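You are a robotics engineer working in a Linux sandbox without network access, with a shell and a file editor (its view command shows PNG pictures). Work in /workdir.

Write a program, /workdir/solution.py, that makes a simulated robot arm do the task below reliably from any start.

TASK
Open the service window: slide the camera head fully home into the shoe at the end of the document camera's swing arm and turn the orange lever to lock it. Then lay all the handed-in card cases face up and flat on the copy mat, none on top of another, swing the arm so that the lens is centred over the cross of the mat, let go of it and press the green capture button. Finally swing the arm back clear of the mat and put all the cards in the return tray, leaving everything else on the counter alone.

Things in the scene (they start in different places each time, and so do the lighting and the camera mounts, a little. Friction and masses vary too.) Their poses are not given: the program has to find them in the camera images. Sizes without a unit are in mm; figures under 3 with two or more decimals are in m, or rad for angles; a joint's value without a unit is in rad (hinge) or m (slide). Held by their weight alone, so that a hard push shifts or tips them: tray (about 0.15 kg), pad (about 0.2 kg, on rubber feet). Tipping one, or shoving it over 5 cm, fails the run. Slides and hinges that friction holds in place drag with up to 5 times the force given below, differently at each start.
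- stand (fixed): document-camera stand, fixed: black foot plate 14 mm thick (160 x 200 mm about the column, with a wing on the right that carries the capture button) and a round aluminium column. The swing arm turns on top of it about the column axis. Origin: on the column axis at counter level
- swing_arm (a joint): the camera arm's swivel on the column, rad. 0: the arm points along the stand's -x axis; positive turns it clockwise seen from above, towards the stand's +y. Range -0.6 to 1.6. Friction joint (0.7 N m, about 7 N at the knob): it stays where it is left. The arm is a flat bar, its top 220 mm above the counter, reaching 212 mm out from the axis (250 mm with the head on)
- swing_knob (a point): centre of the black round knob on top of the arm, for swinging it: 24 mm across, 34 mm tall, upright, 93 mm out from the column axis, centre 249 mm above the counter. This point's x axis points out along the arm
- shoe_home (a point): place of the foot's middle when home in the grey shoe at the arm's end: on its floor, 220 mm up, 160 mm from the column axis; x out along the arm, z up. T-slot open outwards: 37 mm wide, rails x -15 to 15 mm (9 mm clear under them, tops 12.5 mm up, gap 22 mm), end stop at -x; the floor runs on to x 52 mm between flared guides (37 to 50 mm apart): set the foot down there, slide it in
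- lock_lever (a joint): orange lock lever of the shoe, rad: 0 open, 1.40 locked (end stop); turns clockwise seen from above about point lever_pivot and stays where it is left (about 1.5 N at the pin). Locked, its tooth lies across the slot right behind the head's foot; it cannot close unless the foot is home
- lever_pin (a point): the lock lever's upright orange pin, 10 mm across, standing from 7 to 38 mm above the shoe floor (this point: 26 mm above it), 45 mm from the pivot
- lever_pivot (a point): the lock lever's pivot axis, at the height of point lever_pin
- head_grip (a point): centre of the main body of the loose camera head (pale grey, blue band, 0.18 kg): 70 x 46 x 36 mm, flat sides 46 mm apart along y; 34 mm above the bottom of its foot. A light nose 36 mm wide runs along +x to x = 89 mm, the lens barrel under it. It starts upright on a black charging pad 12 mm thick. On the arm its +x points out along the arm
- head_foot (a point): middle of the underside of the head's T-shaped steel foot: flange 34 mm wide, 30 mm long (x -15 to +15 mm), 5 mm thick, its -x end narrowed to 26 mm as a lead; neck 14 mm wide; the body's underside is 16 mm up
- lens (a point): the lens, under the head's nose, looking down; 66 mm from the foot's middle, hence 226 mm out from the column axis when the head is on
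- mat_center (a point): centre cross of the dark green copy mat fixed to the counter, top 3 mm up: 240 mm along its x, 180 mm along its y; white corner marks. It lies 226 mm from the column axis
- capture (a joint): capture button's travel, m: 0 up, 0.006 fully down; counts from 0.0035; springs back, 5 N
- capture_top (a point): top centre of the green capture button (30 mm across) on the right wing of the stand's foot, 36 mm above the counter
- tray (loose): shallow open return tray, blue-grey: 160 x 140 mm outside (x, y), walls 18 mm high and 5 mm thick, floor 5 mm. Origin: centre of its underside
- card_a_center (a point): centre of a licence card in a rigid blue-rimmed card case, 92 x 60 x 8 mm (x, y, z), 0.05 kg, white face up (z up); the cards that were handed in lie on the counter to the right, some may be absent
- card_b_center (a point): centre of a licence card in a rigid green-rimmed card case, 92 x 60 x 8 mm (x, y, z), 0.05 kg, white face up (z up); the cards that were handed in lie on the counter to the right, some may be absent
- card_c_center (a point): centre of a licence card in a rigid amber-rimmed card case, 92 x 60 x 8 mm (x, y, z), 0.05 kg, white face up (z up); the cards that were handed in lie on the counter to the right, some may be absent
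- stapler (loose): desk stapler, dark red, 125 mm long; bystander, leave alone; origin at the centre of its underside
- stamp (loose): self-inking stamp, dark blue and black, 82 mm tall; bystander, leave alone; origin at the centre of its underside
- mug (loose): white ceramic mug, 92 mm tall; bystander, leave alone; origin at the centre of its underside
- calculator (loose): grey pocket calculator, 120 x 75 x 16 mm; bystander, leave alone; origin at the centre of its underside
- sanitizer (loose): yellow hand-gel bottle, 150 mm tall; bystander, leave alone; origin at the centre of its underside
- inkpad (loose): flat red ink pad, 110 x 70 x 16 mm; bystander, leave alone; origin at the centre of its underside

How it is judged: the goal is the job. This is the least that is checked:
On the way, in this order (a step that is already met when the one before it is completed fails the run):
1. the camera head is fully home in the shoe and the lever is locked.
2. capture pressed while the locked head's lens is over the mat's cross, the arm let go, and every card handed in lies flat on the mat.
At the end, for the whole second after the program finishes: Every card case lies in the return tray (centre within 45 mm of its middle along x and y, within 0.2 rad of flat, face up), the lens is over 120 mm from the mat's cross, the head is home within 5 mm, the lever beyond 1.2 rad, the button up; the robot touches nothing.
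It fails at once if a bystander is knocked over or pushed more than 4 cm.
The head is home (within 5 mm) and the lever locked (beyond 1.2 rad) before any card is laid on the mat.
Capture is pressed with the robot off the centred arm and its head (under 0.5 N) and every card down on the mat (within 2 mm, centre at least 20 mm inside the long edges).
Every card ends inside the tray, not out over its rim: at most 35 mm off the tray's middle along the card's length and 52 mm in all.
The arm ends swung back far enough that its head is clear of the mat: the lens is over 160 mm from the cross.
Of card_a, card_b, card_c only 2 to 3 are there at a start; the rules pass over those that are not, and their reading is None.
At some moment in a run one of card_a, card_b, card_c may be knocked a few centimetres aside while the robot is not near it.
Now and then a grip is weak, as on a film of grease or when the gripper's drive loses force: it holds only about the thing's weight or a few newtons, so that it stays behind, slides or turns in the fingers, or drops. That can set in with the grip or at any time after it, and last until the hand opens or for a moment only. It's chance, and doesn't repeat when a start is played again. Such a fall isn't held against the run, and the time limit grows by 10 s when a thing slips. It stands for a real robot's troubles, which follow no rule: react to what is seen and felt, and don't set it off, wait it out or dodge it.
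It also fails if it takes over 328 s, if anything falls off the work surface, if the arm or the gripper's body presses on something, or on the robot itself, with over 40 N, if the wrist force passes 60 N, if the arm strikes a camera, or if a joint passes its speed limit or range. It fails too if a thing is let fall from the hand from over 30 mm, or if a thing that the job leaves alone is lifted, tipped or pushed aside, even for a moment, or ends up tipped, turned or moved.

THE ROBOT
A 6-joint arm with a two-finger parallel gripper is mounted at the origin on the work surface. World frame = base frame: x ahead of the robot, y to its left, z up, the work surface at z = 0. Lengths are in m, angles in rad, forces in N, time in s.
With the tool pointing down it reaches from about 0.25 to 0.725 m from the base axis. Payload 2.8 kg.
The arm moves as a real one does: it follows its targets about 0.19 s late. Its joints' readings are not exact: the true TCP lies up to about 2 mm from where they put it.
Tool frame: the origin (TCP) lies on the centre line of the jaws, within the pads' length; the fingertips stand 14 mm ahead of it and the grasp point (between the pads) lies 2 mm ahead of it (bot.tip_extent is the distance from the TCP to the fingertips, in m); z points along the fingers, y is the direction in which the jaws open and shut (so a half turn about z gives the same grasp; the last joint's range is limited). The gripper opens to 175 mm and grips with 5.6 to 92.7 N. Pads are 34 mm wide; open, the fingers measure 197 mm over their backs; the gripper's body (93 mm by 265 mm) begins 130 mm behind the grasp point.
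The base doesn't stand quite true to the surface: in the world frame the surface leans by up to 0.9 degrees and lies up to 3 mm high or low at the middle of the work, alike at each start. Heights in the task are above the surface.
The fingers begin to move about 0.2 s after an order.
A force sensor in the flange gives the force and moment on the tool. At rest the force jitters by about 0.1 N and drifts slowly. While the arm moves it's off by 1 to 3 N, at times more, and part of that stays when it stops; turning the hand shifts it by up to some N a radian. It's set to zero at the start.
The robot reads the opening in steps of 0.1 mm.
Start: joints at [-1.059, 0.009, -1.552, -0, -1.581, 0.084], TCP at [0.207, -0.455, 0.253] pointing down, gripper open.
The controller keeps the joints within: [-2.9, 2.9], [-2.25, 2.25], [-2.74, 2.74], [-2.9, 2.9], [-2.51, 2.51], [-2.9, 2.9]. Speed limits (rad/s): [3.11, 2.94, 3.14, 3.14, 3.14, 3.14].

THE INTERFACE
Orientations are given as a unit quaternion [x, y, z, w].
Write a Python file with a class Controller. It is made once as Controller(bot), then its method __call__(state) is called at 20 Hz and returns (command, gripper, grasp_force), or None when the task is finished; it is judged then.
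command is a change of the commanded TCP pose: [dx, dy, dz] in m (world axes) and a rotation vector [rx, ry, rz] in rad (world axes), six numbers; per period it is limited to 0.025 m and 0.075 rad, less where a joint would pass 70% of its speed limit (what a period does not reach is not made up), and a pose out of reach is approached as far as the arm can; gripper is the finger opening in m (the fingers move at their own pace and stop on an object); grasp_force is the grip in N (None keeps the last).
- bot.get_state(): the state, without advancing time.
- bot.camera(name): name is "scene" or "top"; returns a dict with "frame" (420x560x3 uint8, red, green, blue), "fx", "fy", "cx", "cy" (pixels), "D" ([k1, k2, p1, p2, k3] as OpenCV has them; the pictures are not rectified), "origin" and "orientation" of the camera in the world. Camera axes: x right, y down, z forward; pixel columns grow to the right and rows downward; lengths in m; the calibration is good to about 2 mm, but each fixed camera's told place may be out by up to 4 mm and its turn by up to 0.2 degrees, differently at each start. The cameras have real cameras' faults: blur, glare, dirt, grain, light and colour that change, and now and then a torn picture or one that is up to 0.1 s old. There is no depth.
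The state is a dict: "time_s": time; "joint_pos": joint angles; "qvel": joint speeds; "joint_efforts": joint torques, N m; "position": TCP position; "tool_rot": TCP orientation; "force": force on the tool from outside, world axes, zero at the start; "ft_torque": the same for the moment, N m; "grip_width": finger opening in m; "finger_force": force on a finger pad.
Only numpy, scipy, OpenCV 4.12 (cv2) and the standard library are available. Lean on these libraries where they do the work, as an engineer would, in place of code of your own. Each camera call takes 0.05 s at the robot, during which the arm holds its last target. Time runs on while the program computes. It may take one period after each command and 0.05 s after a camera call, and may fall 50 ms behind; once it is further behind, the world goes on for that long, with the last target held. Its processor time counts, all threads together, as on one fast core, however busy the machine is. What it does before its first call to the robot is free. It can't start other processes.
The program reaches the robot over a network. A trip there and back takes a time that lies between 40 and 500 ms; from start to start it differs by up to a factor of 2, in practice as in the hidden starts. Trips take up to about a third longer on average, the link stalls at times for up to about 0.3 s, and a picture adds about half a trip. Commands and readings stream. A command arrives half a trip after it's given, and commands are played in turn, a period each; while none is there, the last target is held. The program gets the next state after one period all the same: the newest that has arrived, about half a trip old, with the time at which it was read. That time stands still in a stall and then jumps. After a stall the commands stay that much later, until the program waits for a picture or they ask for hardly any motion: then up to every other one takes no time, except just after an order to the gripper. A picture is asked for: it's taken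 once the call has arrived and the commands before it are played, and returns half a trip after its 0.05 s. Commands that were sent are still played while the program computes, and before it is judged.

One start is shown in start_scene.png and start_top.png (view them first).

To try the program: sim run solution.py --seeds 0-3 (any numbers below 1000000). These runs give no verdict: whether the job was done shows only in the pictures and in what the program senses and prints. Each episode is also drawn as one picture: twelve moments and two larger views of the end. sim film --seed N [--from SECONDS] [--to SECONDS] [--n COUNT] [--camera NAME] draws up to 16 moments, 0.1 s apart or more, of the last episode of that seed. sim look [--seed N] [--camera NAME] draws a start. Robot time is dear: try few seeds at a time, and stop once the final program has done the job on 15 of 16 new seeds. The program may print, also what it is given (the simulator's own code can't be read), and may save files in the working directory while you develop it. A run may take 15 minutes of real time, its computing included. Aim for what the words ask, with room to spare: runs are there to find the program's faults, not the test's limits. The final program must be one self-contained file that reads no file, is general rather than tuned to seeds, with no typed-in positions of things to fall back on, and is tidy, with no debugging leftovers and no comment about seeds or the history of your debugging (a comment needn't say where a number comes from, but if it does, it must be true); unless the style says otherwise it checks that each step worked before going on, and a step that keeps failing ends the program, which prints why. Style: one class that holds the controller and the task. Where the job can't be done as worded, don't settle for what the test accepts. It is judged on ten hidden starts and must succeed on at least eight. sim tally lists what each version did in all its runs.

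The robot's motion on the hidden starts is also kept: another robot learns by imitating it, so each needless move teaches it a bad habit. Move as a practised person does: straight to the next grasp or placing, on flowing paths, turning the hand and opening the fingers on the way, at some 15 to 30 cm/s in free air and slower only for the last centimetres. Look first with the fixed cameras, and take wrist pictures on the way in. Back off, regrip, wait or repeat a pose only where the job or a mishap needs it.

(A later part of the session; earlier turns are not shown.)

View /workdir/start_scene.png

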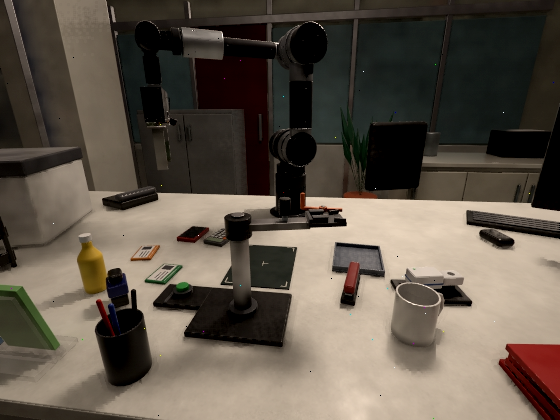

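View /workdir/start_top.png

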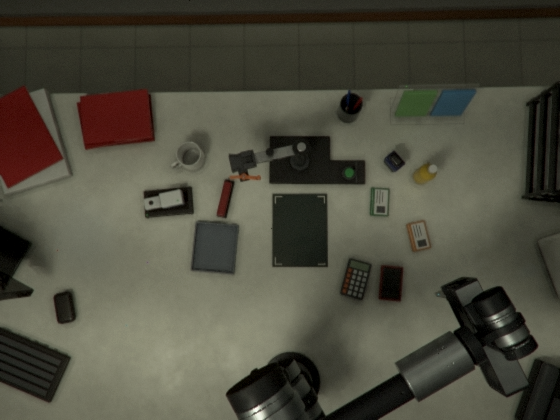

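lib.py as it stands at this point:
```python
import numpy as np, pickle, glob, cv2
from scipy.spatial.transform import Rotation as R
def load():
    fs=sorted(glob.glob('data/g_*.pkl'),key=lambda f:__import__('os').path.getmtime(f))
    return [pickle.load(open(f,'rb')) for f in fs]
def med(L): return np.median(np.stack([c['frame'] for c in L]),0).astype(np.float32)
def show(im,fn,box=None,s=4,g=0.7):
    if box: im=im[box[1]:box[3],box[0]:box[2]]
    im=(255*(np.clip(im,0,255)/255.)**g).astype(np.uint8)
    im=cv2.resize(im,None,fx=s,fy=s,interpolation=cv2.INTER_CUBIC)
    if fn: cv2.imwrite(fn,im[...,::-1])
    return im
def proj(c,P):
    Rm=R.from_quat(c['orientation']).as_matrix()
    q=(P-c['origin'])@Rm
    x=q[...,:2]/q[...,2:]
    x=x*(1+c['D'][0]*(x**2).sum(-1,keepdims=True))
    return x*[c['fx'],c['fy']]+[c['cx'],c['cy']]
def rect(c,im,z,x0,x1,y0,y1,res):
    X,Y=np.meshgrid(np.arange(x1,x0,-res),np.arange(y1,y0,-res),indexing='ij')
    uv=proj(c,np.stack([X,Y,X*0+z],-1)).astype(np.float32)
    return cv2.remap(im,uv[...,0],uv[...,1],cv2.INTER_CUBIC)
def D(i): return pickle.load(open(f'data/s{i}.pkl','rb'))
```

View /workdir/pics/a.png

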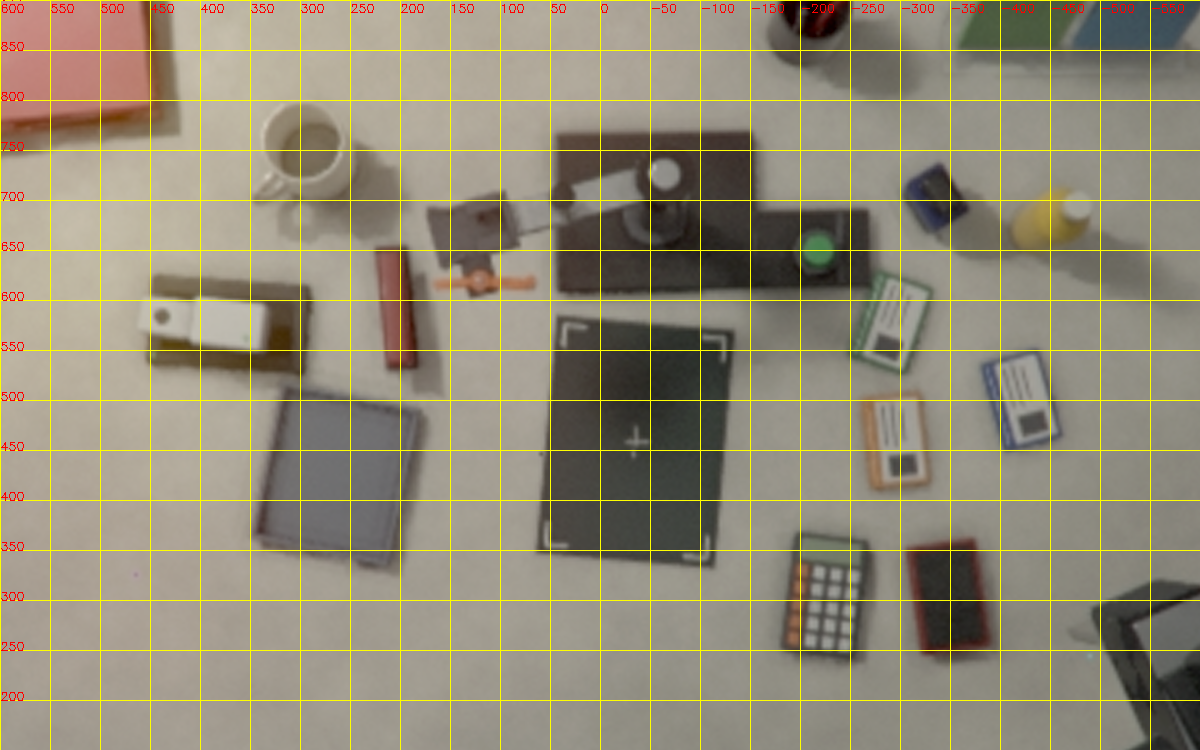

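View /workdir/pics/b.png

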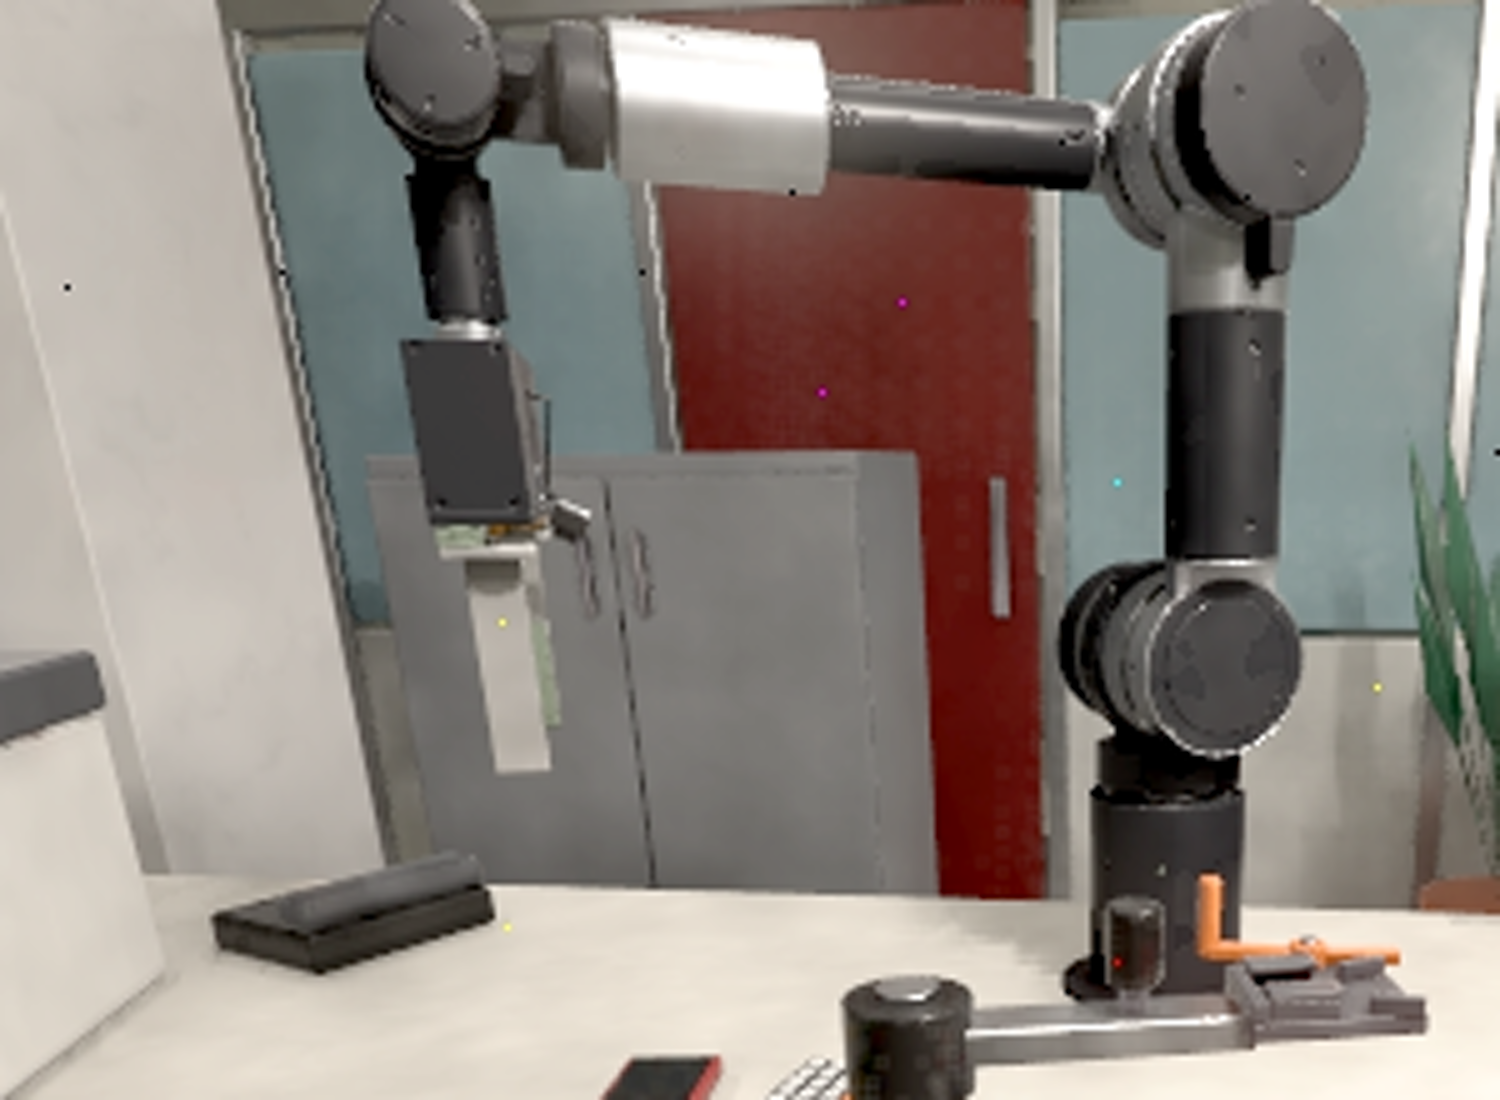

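```bash
cd /workdir; cat > probe.py <<'E'
import numpy as np, pickle
from scipy.spatial.transform import Rotation as R
class Controller:
    def __init__(s, bot):
        s.bot=bot; s.g=s.run(); s.log=[]; s.pics=[]; s.w=0.175; s.p=None; s.tag=''
    def __call__(s, st):
        s.st=st
        if s.p is None: s.p=st['position'].copy(); s.r=R.from_quat(st['tool_rot'])
        try: p,r=next(s.g)
        except StopIteration:
            pickle.dump((s.log,s.pics),open('data/probe.pkl','wb')); return None
        c=np.r_[p-s.p,(r*s.r.inv()).as_rotvec()]; s.p=p; s.r=r
        s.log.append((s.tag,dict(st),p,r.as_quat(),s.w))
        return c,s.w,30
    def go(s,p,yaw,v=0.2):
        p=np.array(p); p0=s.p.copy(); r0=s.r; r1=R.from_euler('z',yaw)*R.from_euler('x',np.pi); rv=(r1*r0.inv()).as_rotvec()
        n=int(max(np.linalg.norm(p-p0)/v,np.linalg.norm(rv)/0.7,0.4)*20)
        for i in range(1,n+1):
            u=i/n; u=u*u*(3-2*u)
            yield p0+(p-p0)*u, R.from_rotvec(rv*u)*r0
    def wait(s,n):
        for i in range(n): yield s.p,s.r
    def pic(s):
        yield from s.wait(10)
        s.pics.append((dict(s.st),[s.bot.camera('scene') for i in range(3)],[s.bot.camera('top') for i in range(2)]))
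    def run(s):
        s.w=0.0
        for k,(x,y) in enumerate([(.38,-.48),(.52,-.19),(.29,-.05),(.53,.12),(.42,.46)]):
            s.tag='go'
            yield from s.go([s.p[0],s.p[1],.12],0) if k else s.wait(1)
            yield from s.go([x,y,.12],0)
            yield from s.go([x,y,.028],0)
            yield from s.pic()
            s.tag='t%d'%k
            f0=s.st['force'].copy()
            while s.st['force'][2]-f0[2]<3 and s.p[2]>0: yield s.p-[0,0,.0004],s.r
            yield from s.wait(10)
        s.tag='go'
        yield from s.go([s.p[0],s.p[1],.33],0)
        s.w=.08
        yield from s.go([.62,.2,.33],0)
        yield from s.pic()
        s.w=0.046
        yield from s.go([.62,.1,.33],np.pi/2)
        yield from s.pic()
        yield from s.go([.68,.05,.33],0)
        yield from s.pic()
E
sim run probe.py --seeds 3; python3 -c "
from lib import *
np.set_printoptions(precision=4,suppress=True,linewidth=200)
log,pics=pickle.load(open('data/probe.pkl','rb'))
for k in range(5):
    L=[l for l in log if l[0]=='t%d'%k]
    print(k)
    for l in L[:1]+L[-18:]: print(round(l[1]['time_s'],3),l[2],l[1]['position'],l[1]['force'])
for l in log[:70:2]: print(round(l[1]['time_s'],3),l[2],l[1]['position'],l[1]['force'],l[1]['grip_width'],l[1]['finger_force'])
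print(log[-1])
cv2.imwrite('pics/a.png',np.hstack([show(med(p[1]),None,(220,0,440,260),3) for p in pics[-3:]])[...,::-1])
cv2.imwrite('pics/b.png',np.vstack([np.hstack([show(med(p[2]),None,s=1) for p in pics[i:i+4]]) for i in (0,4)])[...,::-1])
"
```

View /workdir/pics/a.png

View /workdir/pics/b.png

```text
seed 3: ran (43.23 s)
  peaks (forces smoothed over 0.04 s; joint_speed as a share of its limit): {'wrist_N': 51.76, 'joint_speed': 0.37}
seed 3 drawn, picture: /workdir/pics/film_17_3.png
1 run
0
2.575 [ 0.38   -0.48    0.0276] [ 0.3806 -0.4812  0.0305] [-1.5232  0.0488  0.0243]
5.058 [ 0.38   -0.48    0.0128] [ 0.3801 -0.4803  0.0157] [-1.3479  0.0877 -0.037 ]
5.108 [ 0.38   -0.48    0.0124] [ 0.3801 -0.4803  0.0153] [-1.376  -0.3179  0.0792]
5.158 [ 0.38  -0.48   0.012] [ 0.3801 -0.4803  0.0149] [-1.2903 -0.1365 -0.1762]
5.208 [ 0.38   -0.48    0.0116] [ 0.3801 -0.4803  0.0145] [-1.5979  0.057  -0.2978]
5.258 [ 0.38   -0.48    0.0112] [ 0.3801 -0.4803  0.0141] [-1.1957  0.1088 -0.0455]
5.308 [ 0.38   -0.48    0.0108] [ 0.3801 -0.4803  0.0137] [-1.2215  0.1878 -0.193 ]
5.358 [ 0.38   -0.48    0.0104] [ 0.3801 -0.4803  0.0133] [-1.2373  0.1963 -0.018 ]
5.408 [ 0.38 -0.48  0.01] [ 0.3801 -0.4803  0.013 ] [-1.2377  0.1163 -0.1573]
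5.458 [ 0.38 -0.48  0.01] [ 0.3801 -0.4803  0.0127] [-1.7655  1.5489  9.2274]
5.508 [ 0.38 -0.48  0.01] [ 0.3801 -0.4803  0.0127] [-1.7795  1.6552 10.377 ]
5.558 [ 0.38 -0.48  0.01] [ 0.3801 -0.4803  0.0127] [-2.3404  2.7465 11.2429]
5.608 [ 0.38 -0.48  0.01] [ 0.3801 -0.4803  0.0127] [-2.4065  3.2953 15.8713]
5.658 [ 0.38 -0.48  0.01] [ 0.3801 -0.4803  0.0127] [-2.5476  3.4015 16.9375]
5.7 [ 0.38 -0.48  0.01] [ 0.3801 -0.4803  0.0127] [-2.9723  4.0593 17.424 ]
5.758 [ 0.38 -0.48  0.01] [ 0.3801 -0.4803  0.0127] [-2.6975  4.1752 17.6254]
5.808 [ 0.38 -0.48  0.01] [ 0.3801 -0.4803  0.0127] [-2.9586  3.9366 17.633 ]
5.858 [ 0.38 -0.48  0.01] [ 0.3801 -0.4803  0.0127] [-2.8286  4.002  17.5124]
5.908 [ 0.38 -0.48  0.01] [ 0.3801 -0.4803  0.0127] [-3.2265  4.5717 18.022 ]
1
9.058 [ 0.52   -0.19    0.0276] [ 0.5209 -0.1904  0.0307] [-1.4956  0.314  -0.2266]
11.633 [ 0.52   -0.19    0.0124] [ 0.5201 -0.1903  0.0158] [-1.6476  0.0815  0.0919]
11.683 [ 0.52  -0.19   0.012] [ 0.5201 -0.1903  0.0154] [-1.5963  0.1388 -0.3548]
11.725 [ 0.52   -0.19    0.0116] [ 0.5201 -0.1903  0.0151] [-1.5578  0.1389  0.0893]
11.783 [ 0.52   -0.19    0.0112] [ 0.5201 -0.1903  0.0146] [-1.9564 -0.1335 -0.2362]
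11.833 [ 0.52   -0.19    0.0108] [ 0.5201 -0.1903  0.0142] [-1.6471 -0.1107 -0.2673]
11.883 [ 0.52   -0.19    0.0104] [ 0.5201 -0.1903  0.0138] [-1.2297  0.2192  0.0716]
11.933 [ 0.52 -0.19  0.01] [ 0.5201 -0.1903  0.0134] [-0.9284  0.2021 -0.2232]
11.983 [ 0.52   -0.19    0.0096] [ 0.5201 -0.1903  0.013 ] [-1.052   0.3991 -0.2795]
12.033 [ 0.52   -0.19    0.0096] [ 0.5201 -0.1903  0.0129] [-2.8011  1.2828 11.8422]
12.083 [ 0.52   -0.19    0.0096] [ 0.5201 -0.1903  0.0129] [-2.6717  2.138  12.2575]
12.133 [ 0.52   -0.19    0.0096] [ 0.5201 -0.1903  0.0129] [-3.7021  2.7442 15.6634]
12.183 [ 0.52   -0.19    0.0096] [ 0.5201 -0.1903  0.0129] [-4.386   3.2467 21.4429]
12.233 [ 0.52   -0.19    0.0096] [ 0.5201 -0.1903  0.0128] [-5.326   3.591  24.7594]
12.283 [ 0.52   -0.19    0.0096] [ 0.5201 -0.1903  0.0129] [-5.3729  3.6957 25.8422]
12.333 [ 0.52   -0.19    0.0096] [ 0.5201 -0.1903  0.0128] [-6.2245  3.9214 27.3374]
12.383 [ 0.52   -0.19    0.0096] [ 0.5201 -0.1903  0.0128] [-6.4334  3.9245 27.9097]
12.433 [ 0.52   -0.19    0.0096] [ 0.5201 -0.1903  0.0128] [-6.4746  4.0075 28.0607]
12.483 [ 0.52   -0.19    0.0096] [ 0.5201 -0.1903  0.0128] [-6.6001  4.0762 28.3173]
2
15.333 [ 0.29   -0.05    0.0276] [ 0.2905 -0.0504  0.0301] [-1.4098  0.2023 -0.1834]
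17.667 [ 0.29   -0.05    0.0144] [ 0.2901 -0.0503  0.0173] [-1.0641 -0.11    0.0417]
17.717 [ 0.29  -0.05   0.014] [ 0.2901 -0.0503  0.0169] [-1.3976  0.3586  0.3092]
17.767 [ 0.29   -0.05    0.0136] [ 0.2901 -0.0503  0.0165] [-0.95    0.3847  0.1258]
17.817 [ 0.29   -0.05    0.0132] [ 0.2901 -0.0503  0.0162] [-1.2632  0.4205  0.1979]
17.858 [ 0.29   -0.05    0.0128] [ 0.2901 -0.0503  0.0158] [-1.3287  0.3418  0.1316]
17.917 [ 0.29   -0.05    0.0124] [ 0.2901 -0.0503  0.0154] [-1.1556  0.4686  0.0556]
17.967 [ 0.29  -0.05   0.012] [ 0.2901 -0.0503  0.0149] [-1.1644  0.0183  0.2935]
18.017 [ 0.29   -0.05    0.0116] [ 0.2901 -0.0503  0.0145] [-1.6847 -0.0082  2.2646]
18.067 [ 0.29   -0.05    0.0116] [ 0.2901 -0.0503  0.0145] [-2.7693  1.2564 19.2645]
18.117 [ 0.29   -0.05    0.0116] [ 0.2901 -0.0503  0.0145] [-4.4813  2.2032 27.1805]
18.167 [ 0.29   -0.05    0.0116] [ 0.2901 -0.0503  0.0144] [-5.3371  3.0263 34.0953]
18.217 [ 0.29   -0.05    0.0116] [ 0.2901 -0.0503  0.0144] [-6.247   3.5182 41.635 ]
18.267 [ 0.29   -0.05    0.0116] [ 0.2901 -0.0503  0.0144] [-7.142   4.1284 46.3854]
18.317 [ 0.29   -0.05    0.0116] [ 0.2901 -0.0503  0.0144] [-7.5623  4.3431 48.2959]
18.367 [ 0.29   -0.05    0.0116] [ 0.2901 -0.0503  0.0144] [-7.9963  4.4458 49.5523]
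18.417 [ 0.29   -0.05    0.0116] [ 0.2901 -0.0503  0.0144] [-8.23    4.4438 50.3408]
18.467 [ 0.29   -0.05    0.0116] [ 0.2901 -0.0503  0.0144] [-8.3185  4.4648 50.7096]
18.517 [ 0.29   -0.05    0.0116] [ 0.2901 -0.0503  0.0144] [-8.4473  4.4145 51.128 ]
3
21.467 [0.53   0.12   0.0276] [0.5308 0.12   0.0304] [-1.322   0.3089  0.0161]
23.8 [0.53  0.12  0.014] [0.5301 0.1198 0.0169] [-1.3222  0.495   0.0927]
23.85 [0.53   0.12   0.0136] [0.5301 0.1198 0.0165] [-1.5577  0.3685  0.1838]
23.9 [0.53   0.12   0.0132] [0.5301 0.1198 0.0161] [-1.1447  0.3837  0.4869]
23.95 [0.53   0.12   0.0128] [0.5301 0.1198 0.0158] [-1.5417  0.4932  0.4948]
24.0 [0.53   0.12   0.0124] [0.5301 0.1198 0.0153] [-1.2232  0.3035  0.1965]
24.05 [0.53  0.12  0.012] [0.5301 0.1198 0.0149] [-0.932   0.2844  0.3872]
24.1 [0.53   0.12   0.0116] [0.5301 0.1198 0.0145] [-1.2296  0.245   0.2949]
24.15 [0.53   0.12   0.0112] [0.5301 0.1198 0.0141] [-1.482   0.2608 -0.0633]
24.2 [0.53   0.12   0.0112] [0.5301 0.1198 0.0138] [-2.8456  0.2248  8.3154]
24.25 [0.53   0.12   0.0112] [0.5301 0.1198 0.0138] [-3.4455  0.3936 12.7236]
24.3 [0.53   0.12   0.0112] [0.5301 0.1198 0.0138] [-4.569   0.2235 13.745 ]
24.35 [0.53   0.12   0.0112] [0.5301 0.1198 0.0138] [-4.7163  0.4619 18.5113]
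24.4 [0.53   0.12   0.0112] [0.5301 0.1198 0.0138] [-5.316   0.3967 20.4603]
24.45 [0.53   0.12   0.0112] [0.5301 0.1198 0.0138] [-5.8806  0.0546 21.0015]
24.5 [0.53   0.12   0.0112] [0.5301 0.1198 0.0138] [-5.948   0.3869 21.1112]
24.55 [0.53   0.12   0.0112] [0.5301 0.1198 0.0138] [-6.0262  0.2177 20.9474]
24.6 [0.53   0.12   0.0112] [0.5301 0.1198 0.0138] [-6.436   0.0581 21.6839]
24.65 [0.53   0.12   0.0112] [0.5301 0.1198 0.0138] [-6.3696  0.2054 21.608 ]
4
27.9 [0.42   0.46   0.0276] [0.4207 0.4602 0.0305] [-1.3246 -0.0897 -0.2199]
30.033 [0.42   0.46   0.0156] [0.4201 0.4597 0.0187] [-1.0324  0.5014  0.6418]
30.083 [0.42   0.46   0.0152] [0.4201 0.4597 0.0183] [-1.1977  0.43    0.1481]
30.133 [0.42   0.46   0.0148] [0.4201 0.4597 0.0179] [-1.0859 -0.0013  0.2298]
30.183 [0.42   0.46   0.0144] [0.4201 0.4597 0.0175] [-1.3103  0.0668  0.3829]
30.233 [0.42  0.46  0.014] [0.4201 0.4597 0.0171] [-1.3131  0.0415  0.4257]
30.283 [0.42   0.46   0.0136] [0.4201 0.4597 0.0167] [-1.2807 -0.0763  0.4355]
30.333 [0.42   0.46   0.0132] [0.4201 0.4597 0.0163] [-1.3782 -0.2251 -0.1091]
30.383 [0.42   0.46   0.0128] [0.4201 0.4597 0.0159] [-1.1127 -0.1596 -0.0491]
30.433 [0.42   0.46   0.0128] [0.4201 0.4597 0.0155] [-1.2593 -0.557   4.9418]
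30.483 [0.42   0.46   0.0128] [0.4201 0.4597 0.0155] [-2.4544 -1.2119  9.7995]
30.533 [0.42   0.46   0.0128] [0.4201 0.4597 0.0155] [-3.1296 -1.8681 10.4558]
30.583 [0.42   0.46   0.0128] [0.4201 0.4597 0.0155] [-3.6457 -2.3338 13.4571]
30.633 [0.42   0.46   0.0128] [0.4201 0.4597 0.0154] [-3.9235 -2.2179 16.0388]
30.683 [0.42   0.46   0.0128] [0.4201 0.4597 0.0154] [-4.4128 -2.7804 16.5746]
30.733 [0.42   0.46   0.0128] [0.4201 0.4597 0.0154] [-4.3338 -2.94   16.5391]
30.783 [0.42   0.46   0.0128] [0.4201 0.4597 0.0154] [-4.371  -2.8715 16.6863]
30.833 [0.42   0.46   0.0128] [0.4201 0.4597 0.0154] [-4.5878 -2.8693 16.6714]
30.883 [0.42   0.46   0.0128] [0.4201 0.4597 0.0154] [-4.4608 -2.9563 16.6432]
0.0 [ 0.2073 -0.4546  0.2519] [ 0.2073 -0.4546  0.2519] [0. 0. 0.] 0.174885 0.0
0.075 [ 0.2092 -0.4549  0.2504] [ 0.2073 -0.4546  0.2519] [ 0.0135 -0.1097 -0.2116] 0.174885 0.0
0.175 [ 0.2147 -0.4557  0.2462] [ 0.2073 -0.4546  0.2519] [-0.2052  0.1221  0.0029] 0.174885 0.0
0.275 [ 0.2232 -0.457   0.2397] [ 0.2074 -0.4546  0.2519] [-0.6442  0.1545 -0.248 ] 0.16951400000000003 0.0
0.375 [ 0.2343 -0.4586  0.2313] [ 0.2099 -0.4552  0.2509] [-1.1841  0.0502 -0.0317] 0.14750600000000003 0.0
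0.475 [ 0.2474 -0.4605  0.2213] [ 0.216  -0.4561  0.2462] [-0.8884 -1.2348  0.5048] 0.12261600000000002 0.0
0.575 [ 0.2619 -0.4627  0.2102] [ 0.2245 -0.4572  0.2391] [-1.7277  0.3193  1.1798] 0.097333 0.0
0.675 [ 0.2775 -0.465   0.1983] [ 0.2355 -0.4589  0.2308] [-1.0182  0.7694  0.2321] 0.07205 0.0
0.775 [ 0.2937 -0.4673  0.186 ] [ 0.2483 -0.4608  0.221 ] [-1.3596 -0.2198 -0.8096] 0.046767 0.0
0.875 [ 0.3098 -0.4697  0.1737] [ 0.2627 -0.463   0.21  ] [ 0.0539  0.917  -0.1128] 0.021484000000000003 0.0
0.975 [ 0.3254 -0.472   0.1617] [ 0.278  -0.4653  0.1983] [-0.6808  0.7242 -0.6728] 0.003144 0.0
1.075 [ 0.3399 -0.4741  0.1506] [ 0.2938 -0.4676  0.1861] [-1.1327  0.478  -0.9277] 0.000524 0.0
1.175 [ 0.353  -0.476   0.1406] [ 0.3096 -0.4699  0.174 ] [-0.8098  0.2224 -0.1713] 0.000393 0.0
1.275 [ 0.3641 -0.4777  0.1322] [ 0.3248 -0.4721  0.1623] [-1.3624  0.5253 -0.5559] 0.000393 0.0
1.375 [ 0.3726 -0.4789  0.1257] [ 0.339  -0.4742  0.1513] [-1.2838 -0.0435  0.6911] 0.000393 0.0
1.475 [ 0.3781 -0.4797  0.1215] [ 0.3517 -0.4759  0.1415] [-0.3158 -0.0142 -0.538 ] 0.000393 0.0
1.575 [ 0.38 -0.48  0.12] [ 0.3623 -0.4774  0.1332] [-1.6168 -0.3462 -0.0149] 0.000393 0.0
1.675 [ 0.38   -0.48    0.1084] [ 0.3703 -0.4785  0.1268] [-0.7702 -0.1797 -0.3273] 0.000393 0.0
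1.775 [ 0.38   -0.48    0.0816] [ 0.3754 -0.4792  0.1227] [-1.067  -0.0742  0.1183] 0.000393 0.0
1.875 [ 0.38   -0.48    0.0519] [ 0.3791 -0.4811  0.1181] [-0.8953 -0.099   1.6624] 0.000393 0.0
1.975 [ 0.38   -0.48    0.0312] [ 0.3814 -0.483   0.1041] [-0.7912 -0.8239  2.581 ] 0.000393 0.0
2.075 [ 0.38  -0.48   0.028] [ 0.3813 -0.4827  0.0797] [-2.2387  0.6045  0.591 ] 0.000393 0.0
2.175 [ 0.38  -0.48   0.028] [ 0.3805 -0.4817  0.0545] [-1.7462  0.5575 -2.589 ] 0.000393 0.0
2.275 [ 0.38  -0.48   0.028] [ 0.3795 -0.4807  0.0383] [-0.813   0.4856 -2.2479] 0.000393 0.0
2.375 [ 0.38  -0.48   0.028] [ 0.3797 -0.4809  0.0325] [-1.5204  0.0925 -0.7733] 0.000393 0.0
2.475 [ 0.38  -0.48   0.028] [ 0.3804 -0.4813  0.0312] [-1.1151 -0.138  -0.2817] 0.000393 0.0
2.575 [ 0.38   -0.48    0.0276] [ 0.3806 -0.4812  0.0305] [-1.5232  0.0488  0.0243] 0.000393 0.0
3.3 [ 0.38   -0.48    0.0268] [ 0.3802 -0.4803  0.0287] [-1.1995 -0.2731 -0.1119] 0.000393 0.0
3.408 [ 0.38  -0.48   0.026] [ 0.3802 -0.4803  0.0285] [-1.3043 -0.4049  0.0573] 0.000393 0.0
3.508 [ 0.38   -0.48    0.0252] [ 0.3802 -0.4803  0.028 ] [-1.2993 -0.1069  0.134 ] 0.000393 0.0
3.608 [ 0.38   -0.48    0.0244] [ 0.3801 -0.4803  0.0272] [-1.6212 -0.0597 -0.1301] 0.000393 0.0
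3.708 [ 0.38   -0.48    0.0236] [ 0.3801 -0.4803  0.0264] [-1.6753  0.0838 -0.1337] 0.000393 0.0
3.808 [ 0.38   -0.48    0.0228] [ 0.3801 -0.4803  0.0256] [-1.3158  0.353   0.0037] 0.000393 0.0
3.908 [ 0.38  -0.48   0.022] [ 0.3801 -0.4803  0.0248] [-1.5765  0.405  -0.1238] 0.000393 0.0
4.008 [ 0.38   -0.48    0.0212] [ 0.3801 -0.4803  0.0241] [-1.2742  0.0436  0.2633] 0.000393 0.0
('go', {'time_s': 41.2, 'joint_pos': array([ 0.1344,  0.6351, -0.6242,  0.0012, -1.88  ,  0.1332]), 'qvel': array([ 0.0002,  0.0048,  0.0042, -0.0009, -0.0084,  0.0115]), 'joint_efforts': array([ -7.5216, -38.911 ,  30.1047,  -2.1276,  -1.4926,   0.3093]), 'position': array([0.6802, 0.0503, 0.3308]), 'tool_rot': array([ 1.    ,  0.0008,  0.0011, -0.0007]), 'force': array([-1.3276,  0.304 , -0.179 ]), 'ft_torque': array([0.0067, 0.0334, 0.0015]), 'finger_force': 0.0, 'grip_width': 0.04598100000000001}, array([0.68, 0.05, 0.33]), array([1., 0., 0., 0.]), 0.046)
```

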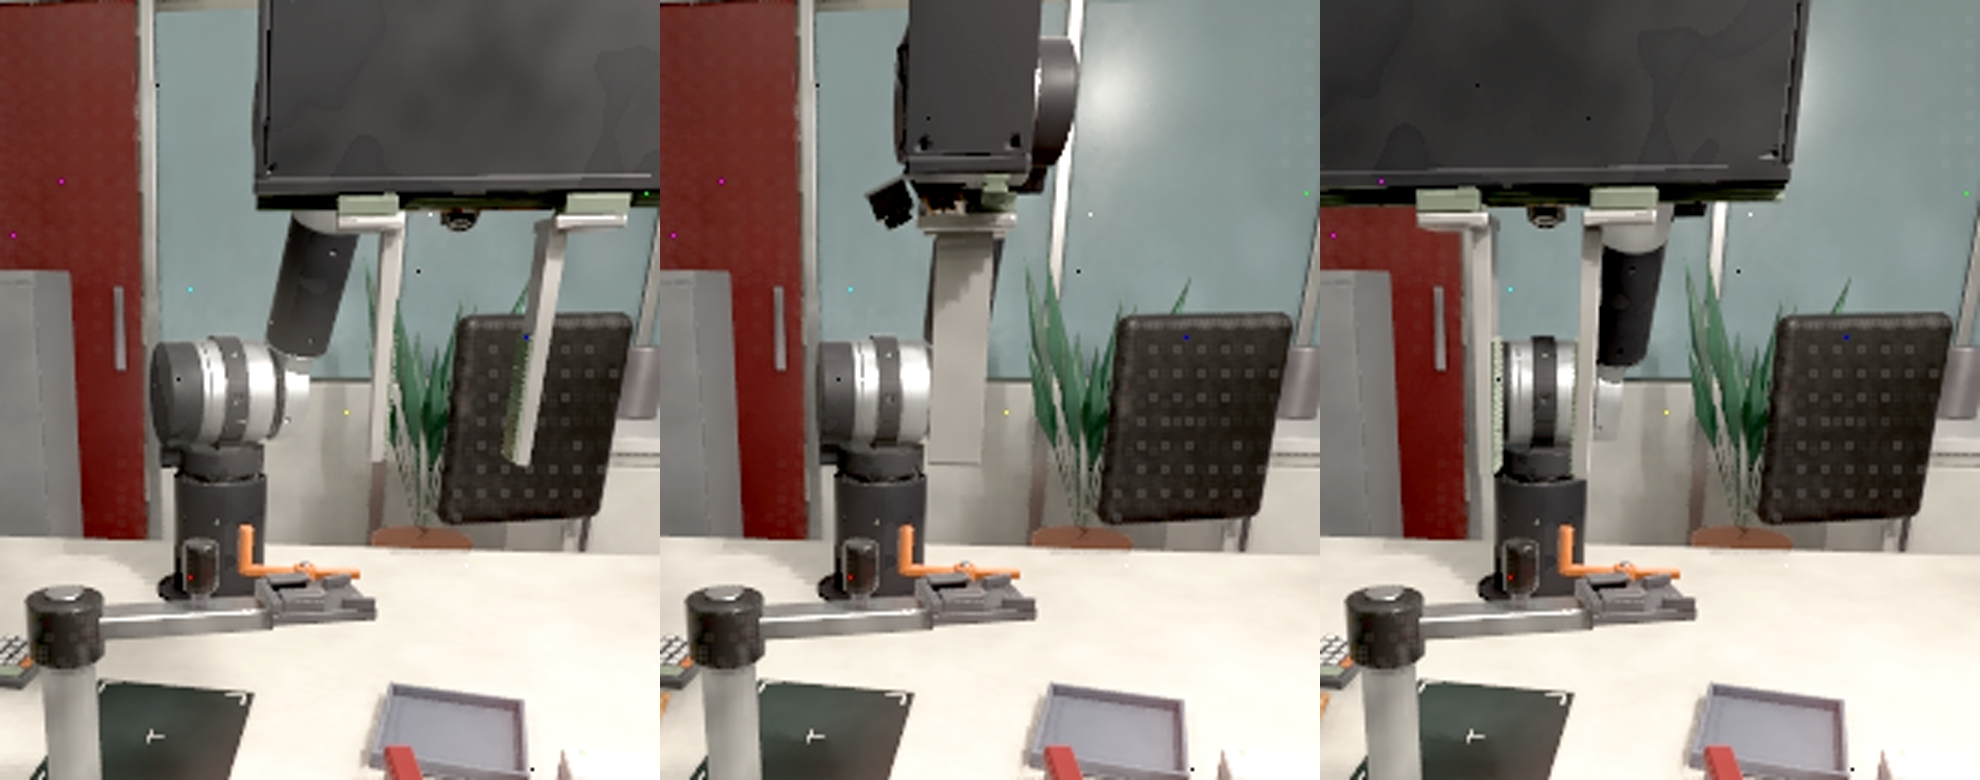

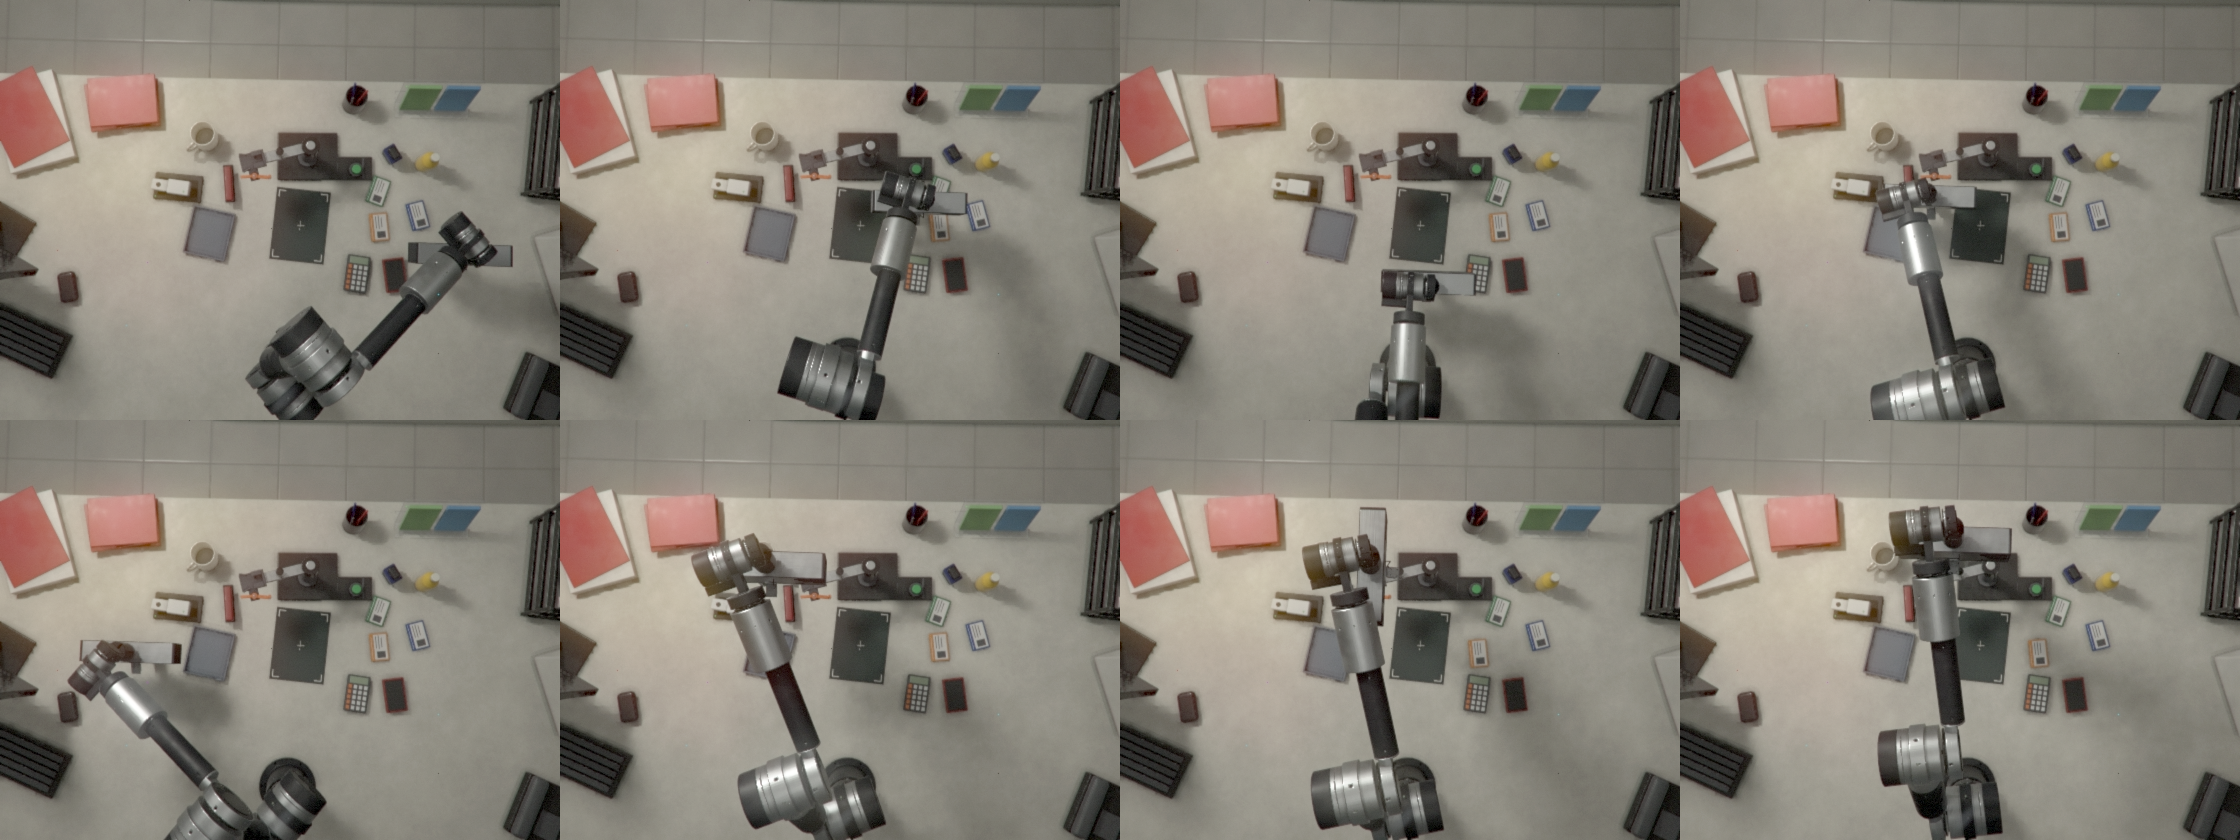

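```bash
cd /workdir; cp data/probe.pkl data/probe3.pkl; python3 - <<'E'
s=open('probe.py').read()
s=s.replace("[(.38,-.48),(.52,-.19),(.29,-.05),(.53,.12),(.42,.46)]","[(.38,-.48),(.52,-.19),(.29,-.05),(.53,.12),(.42,.46)]").replace(".028],0)",".021],0)").replace("[0,0,.0004]","[0,0,.0003]").replace("            yield from s.wait(10)\n        s.tag='go'","            yield from s.wait(2)\n            print(k,s.st['position'],s.st['force'])\n        s.tag='go'").replace(",.12],0",",.07],0")
s=s[:s.index("        s.w=.08")]
open('probe2.py','w').write(s)
E
sim run probe2.py --seeds 1; sim run probe2.py --seeds 12
```

```text
seed 1: ran (27.81 s)
  peaks (forces smoothed over 0.04 s; joint_speed as a share of its limit): {'wrist_N': 31.6, 'joint_speed': 0.31}
  printed:
    0 [ 0.38012362 -0.48031311  0.01272351] [0.70091075 6.44879161 9.62969893]
    1 [ 0.52013021 -0.19030314  0.01291876] [-0.22192046  5.41282144 10.55319817]
    2 [ 0.29013981 -0.05035741  0.01447337] [-1.33744863  6.71109879 25.17604097]
    3 [0.53012667 0.11975406 0.01384302] [-0.7787423   4.12336205 11.03660336]
    4 [0.42013617 0.45968707 0.01548963] [0.16998947 3.20664781 8.38125972]
seed 1 drawn, picture: /workdir/pics/film_18_1.png
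1 run
seed 12: ran (27.95 s)
  peaks (forces smoothed over 0.04 s; joint_speed as a share of its limit): {'wrist_N': 31.5, 'joint_speed': 0.31}
  printed:
    0 [ 0.38013923 -0.48030573  0.01271776] [-0.24633048  1.13538272  9.8516022 ]
    1 [ 0.52012575 -0.19030917  0.01291202] [-0.92192068  0.25189926 10.12860938]
    2 [ 0.29012045 -0.05036742  0.01446223] [-2.3403264   1.07571893 25.30873451]
    3 [0.53011766 0.11974188 0.01384084] [-1.74974935 -0.96005053 11.10944675]
    4 [0.42012304 0.45969323 0.01548986] [-0.97615813 -1.92104001  8.3173733 ]
seed 12 drawn, picture: /workdir/pics/film_19_12.png
1 run
```

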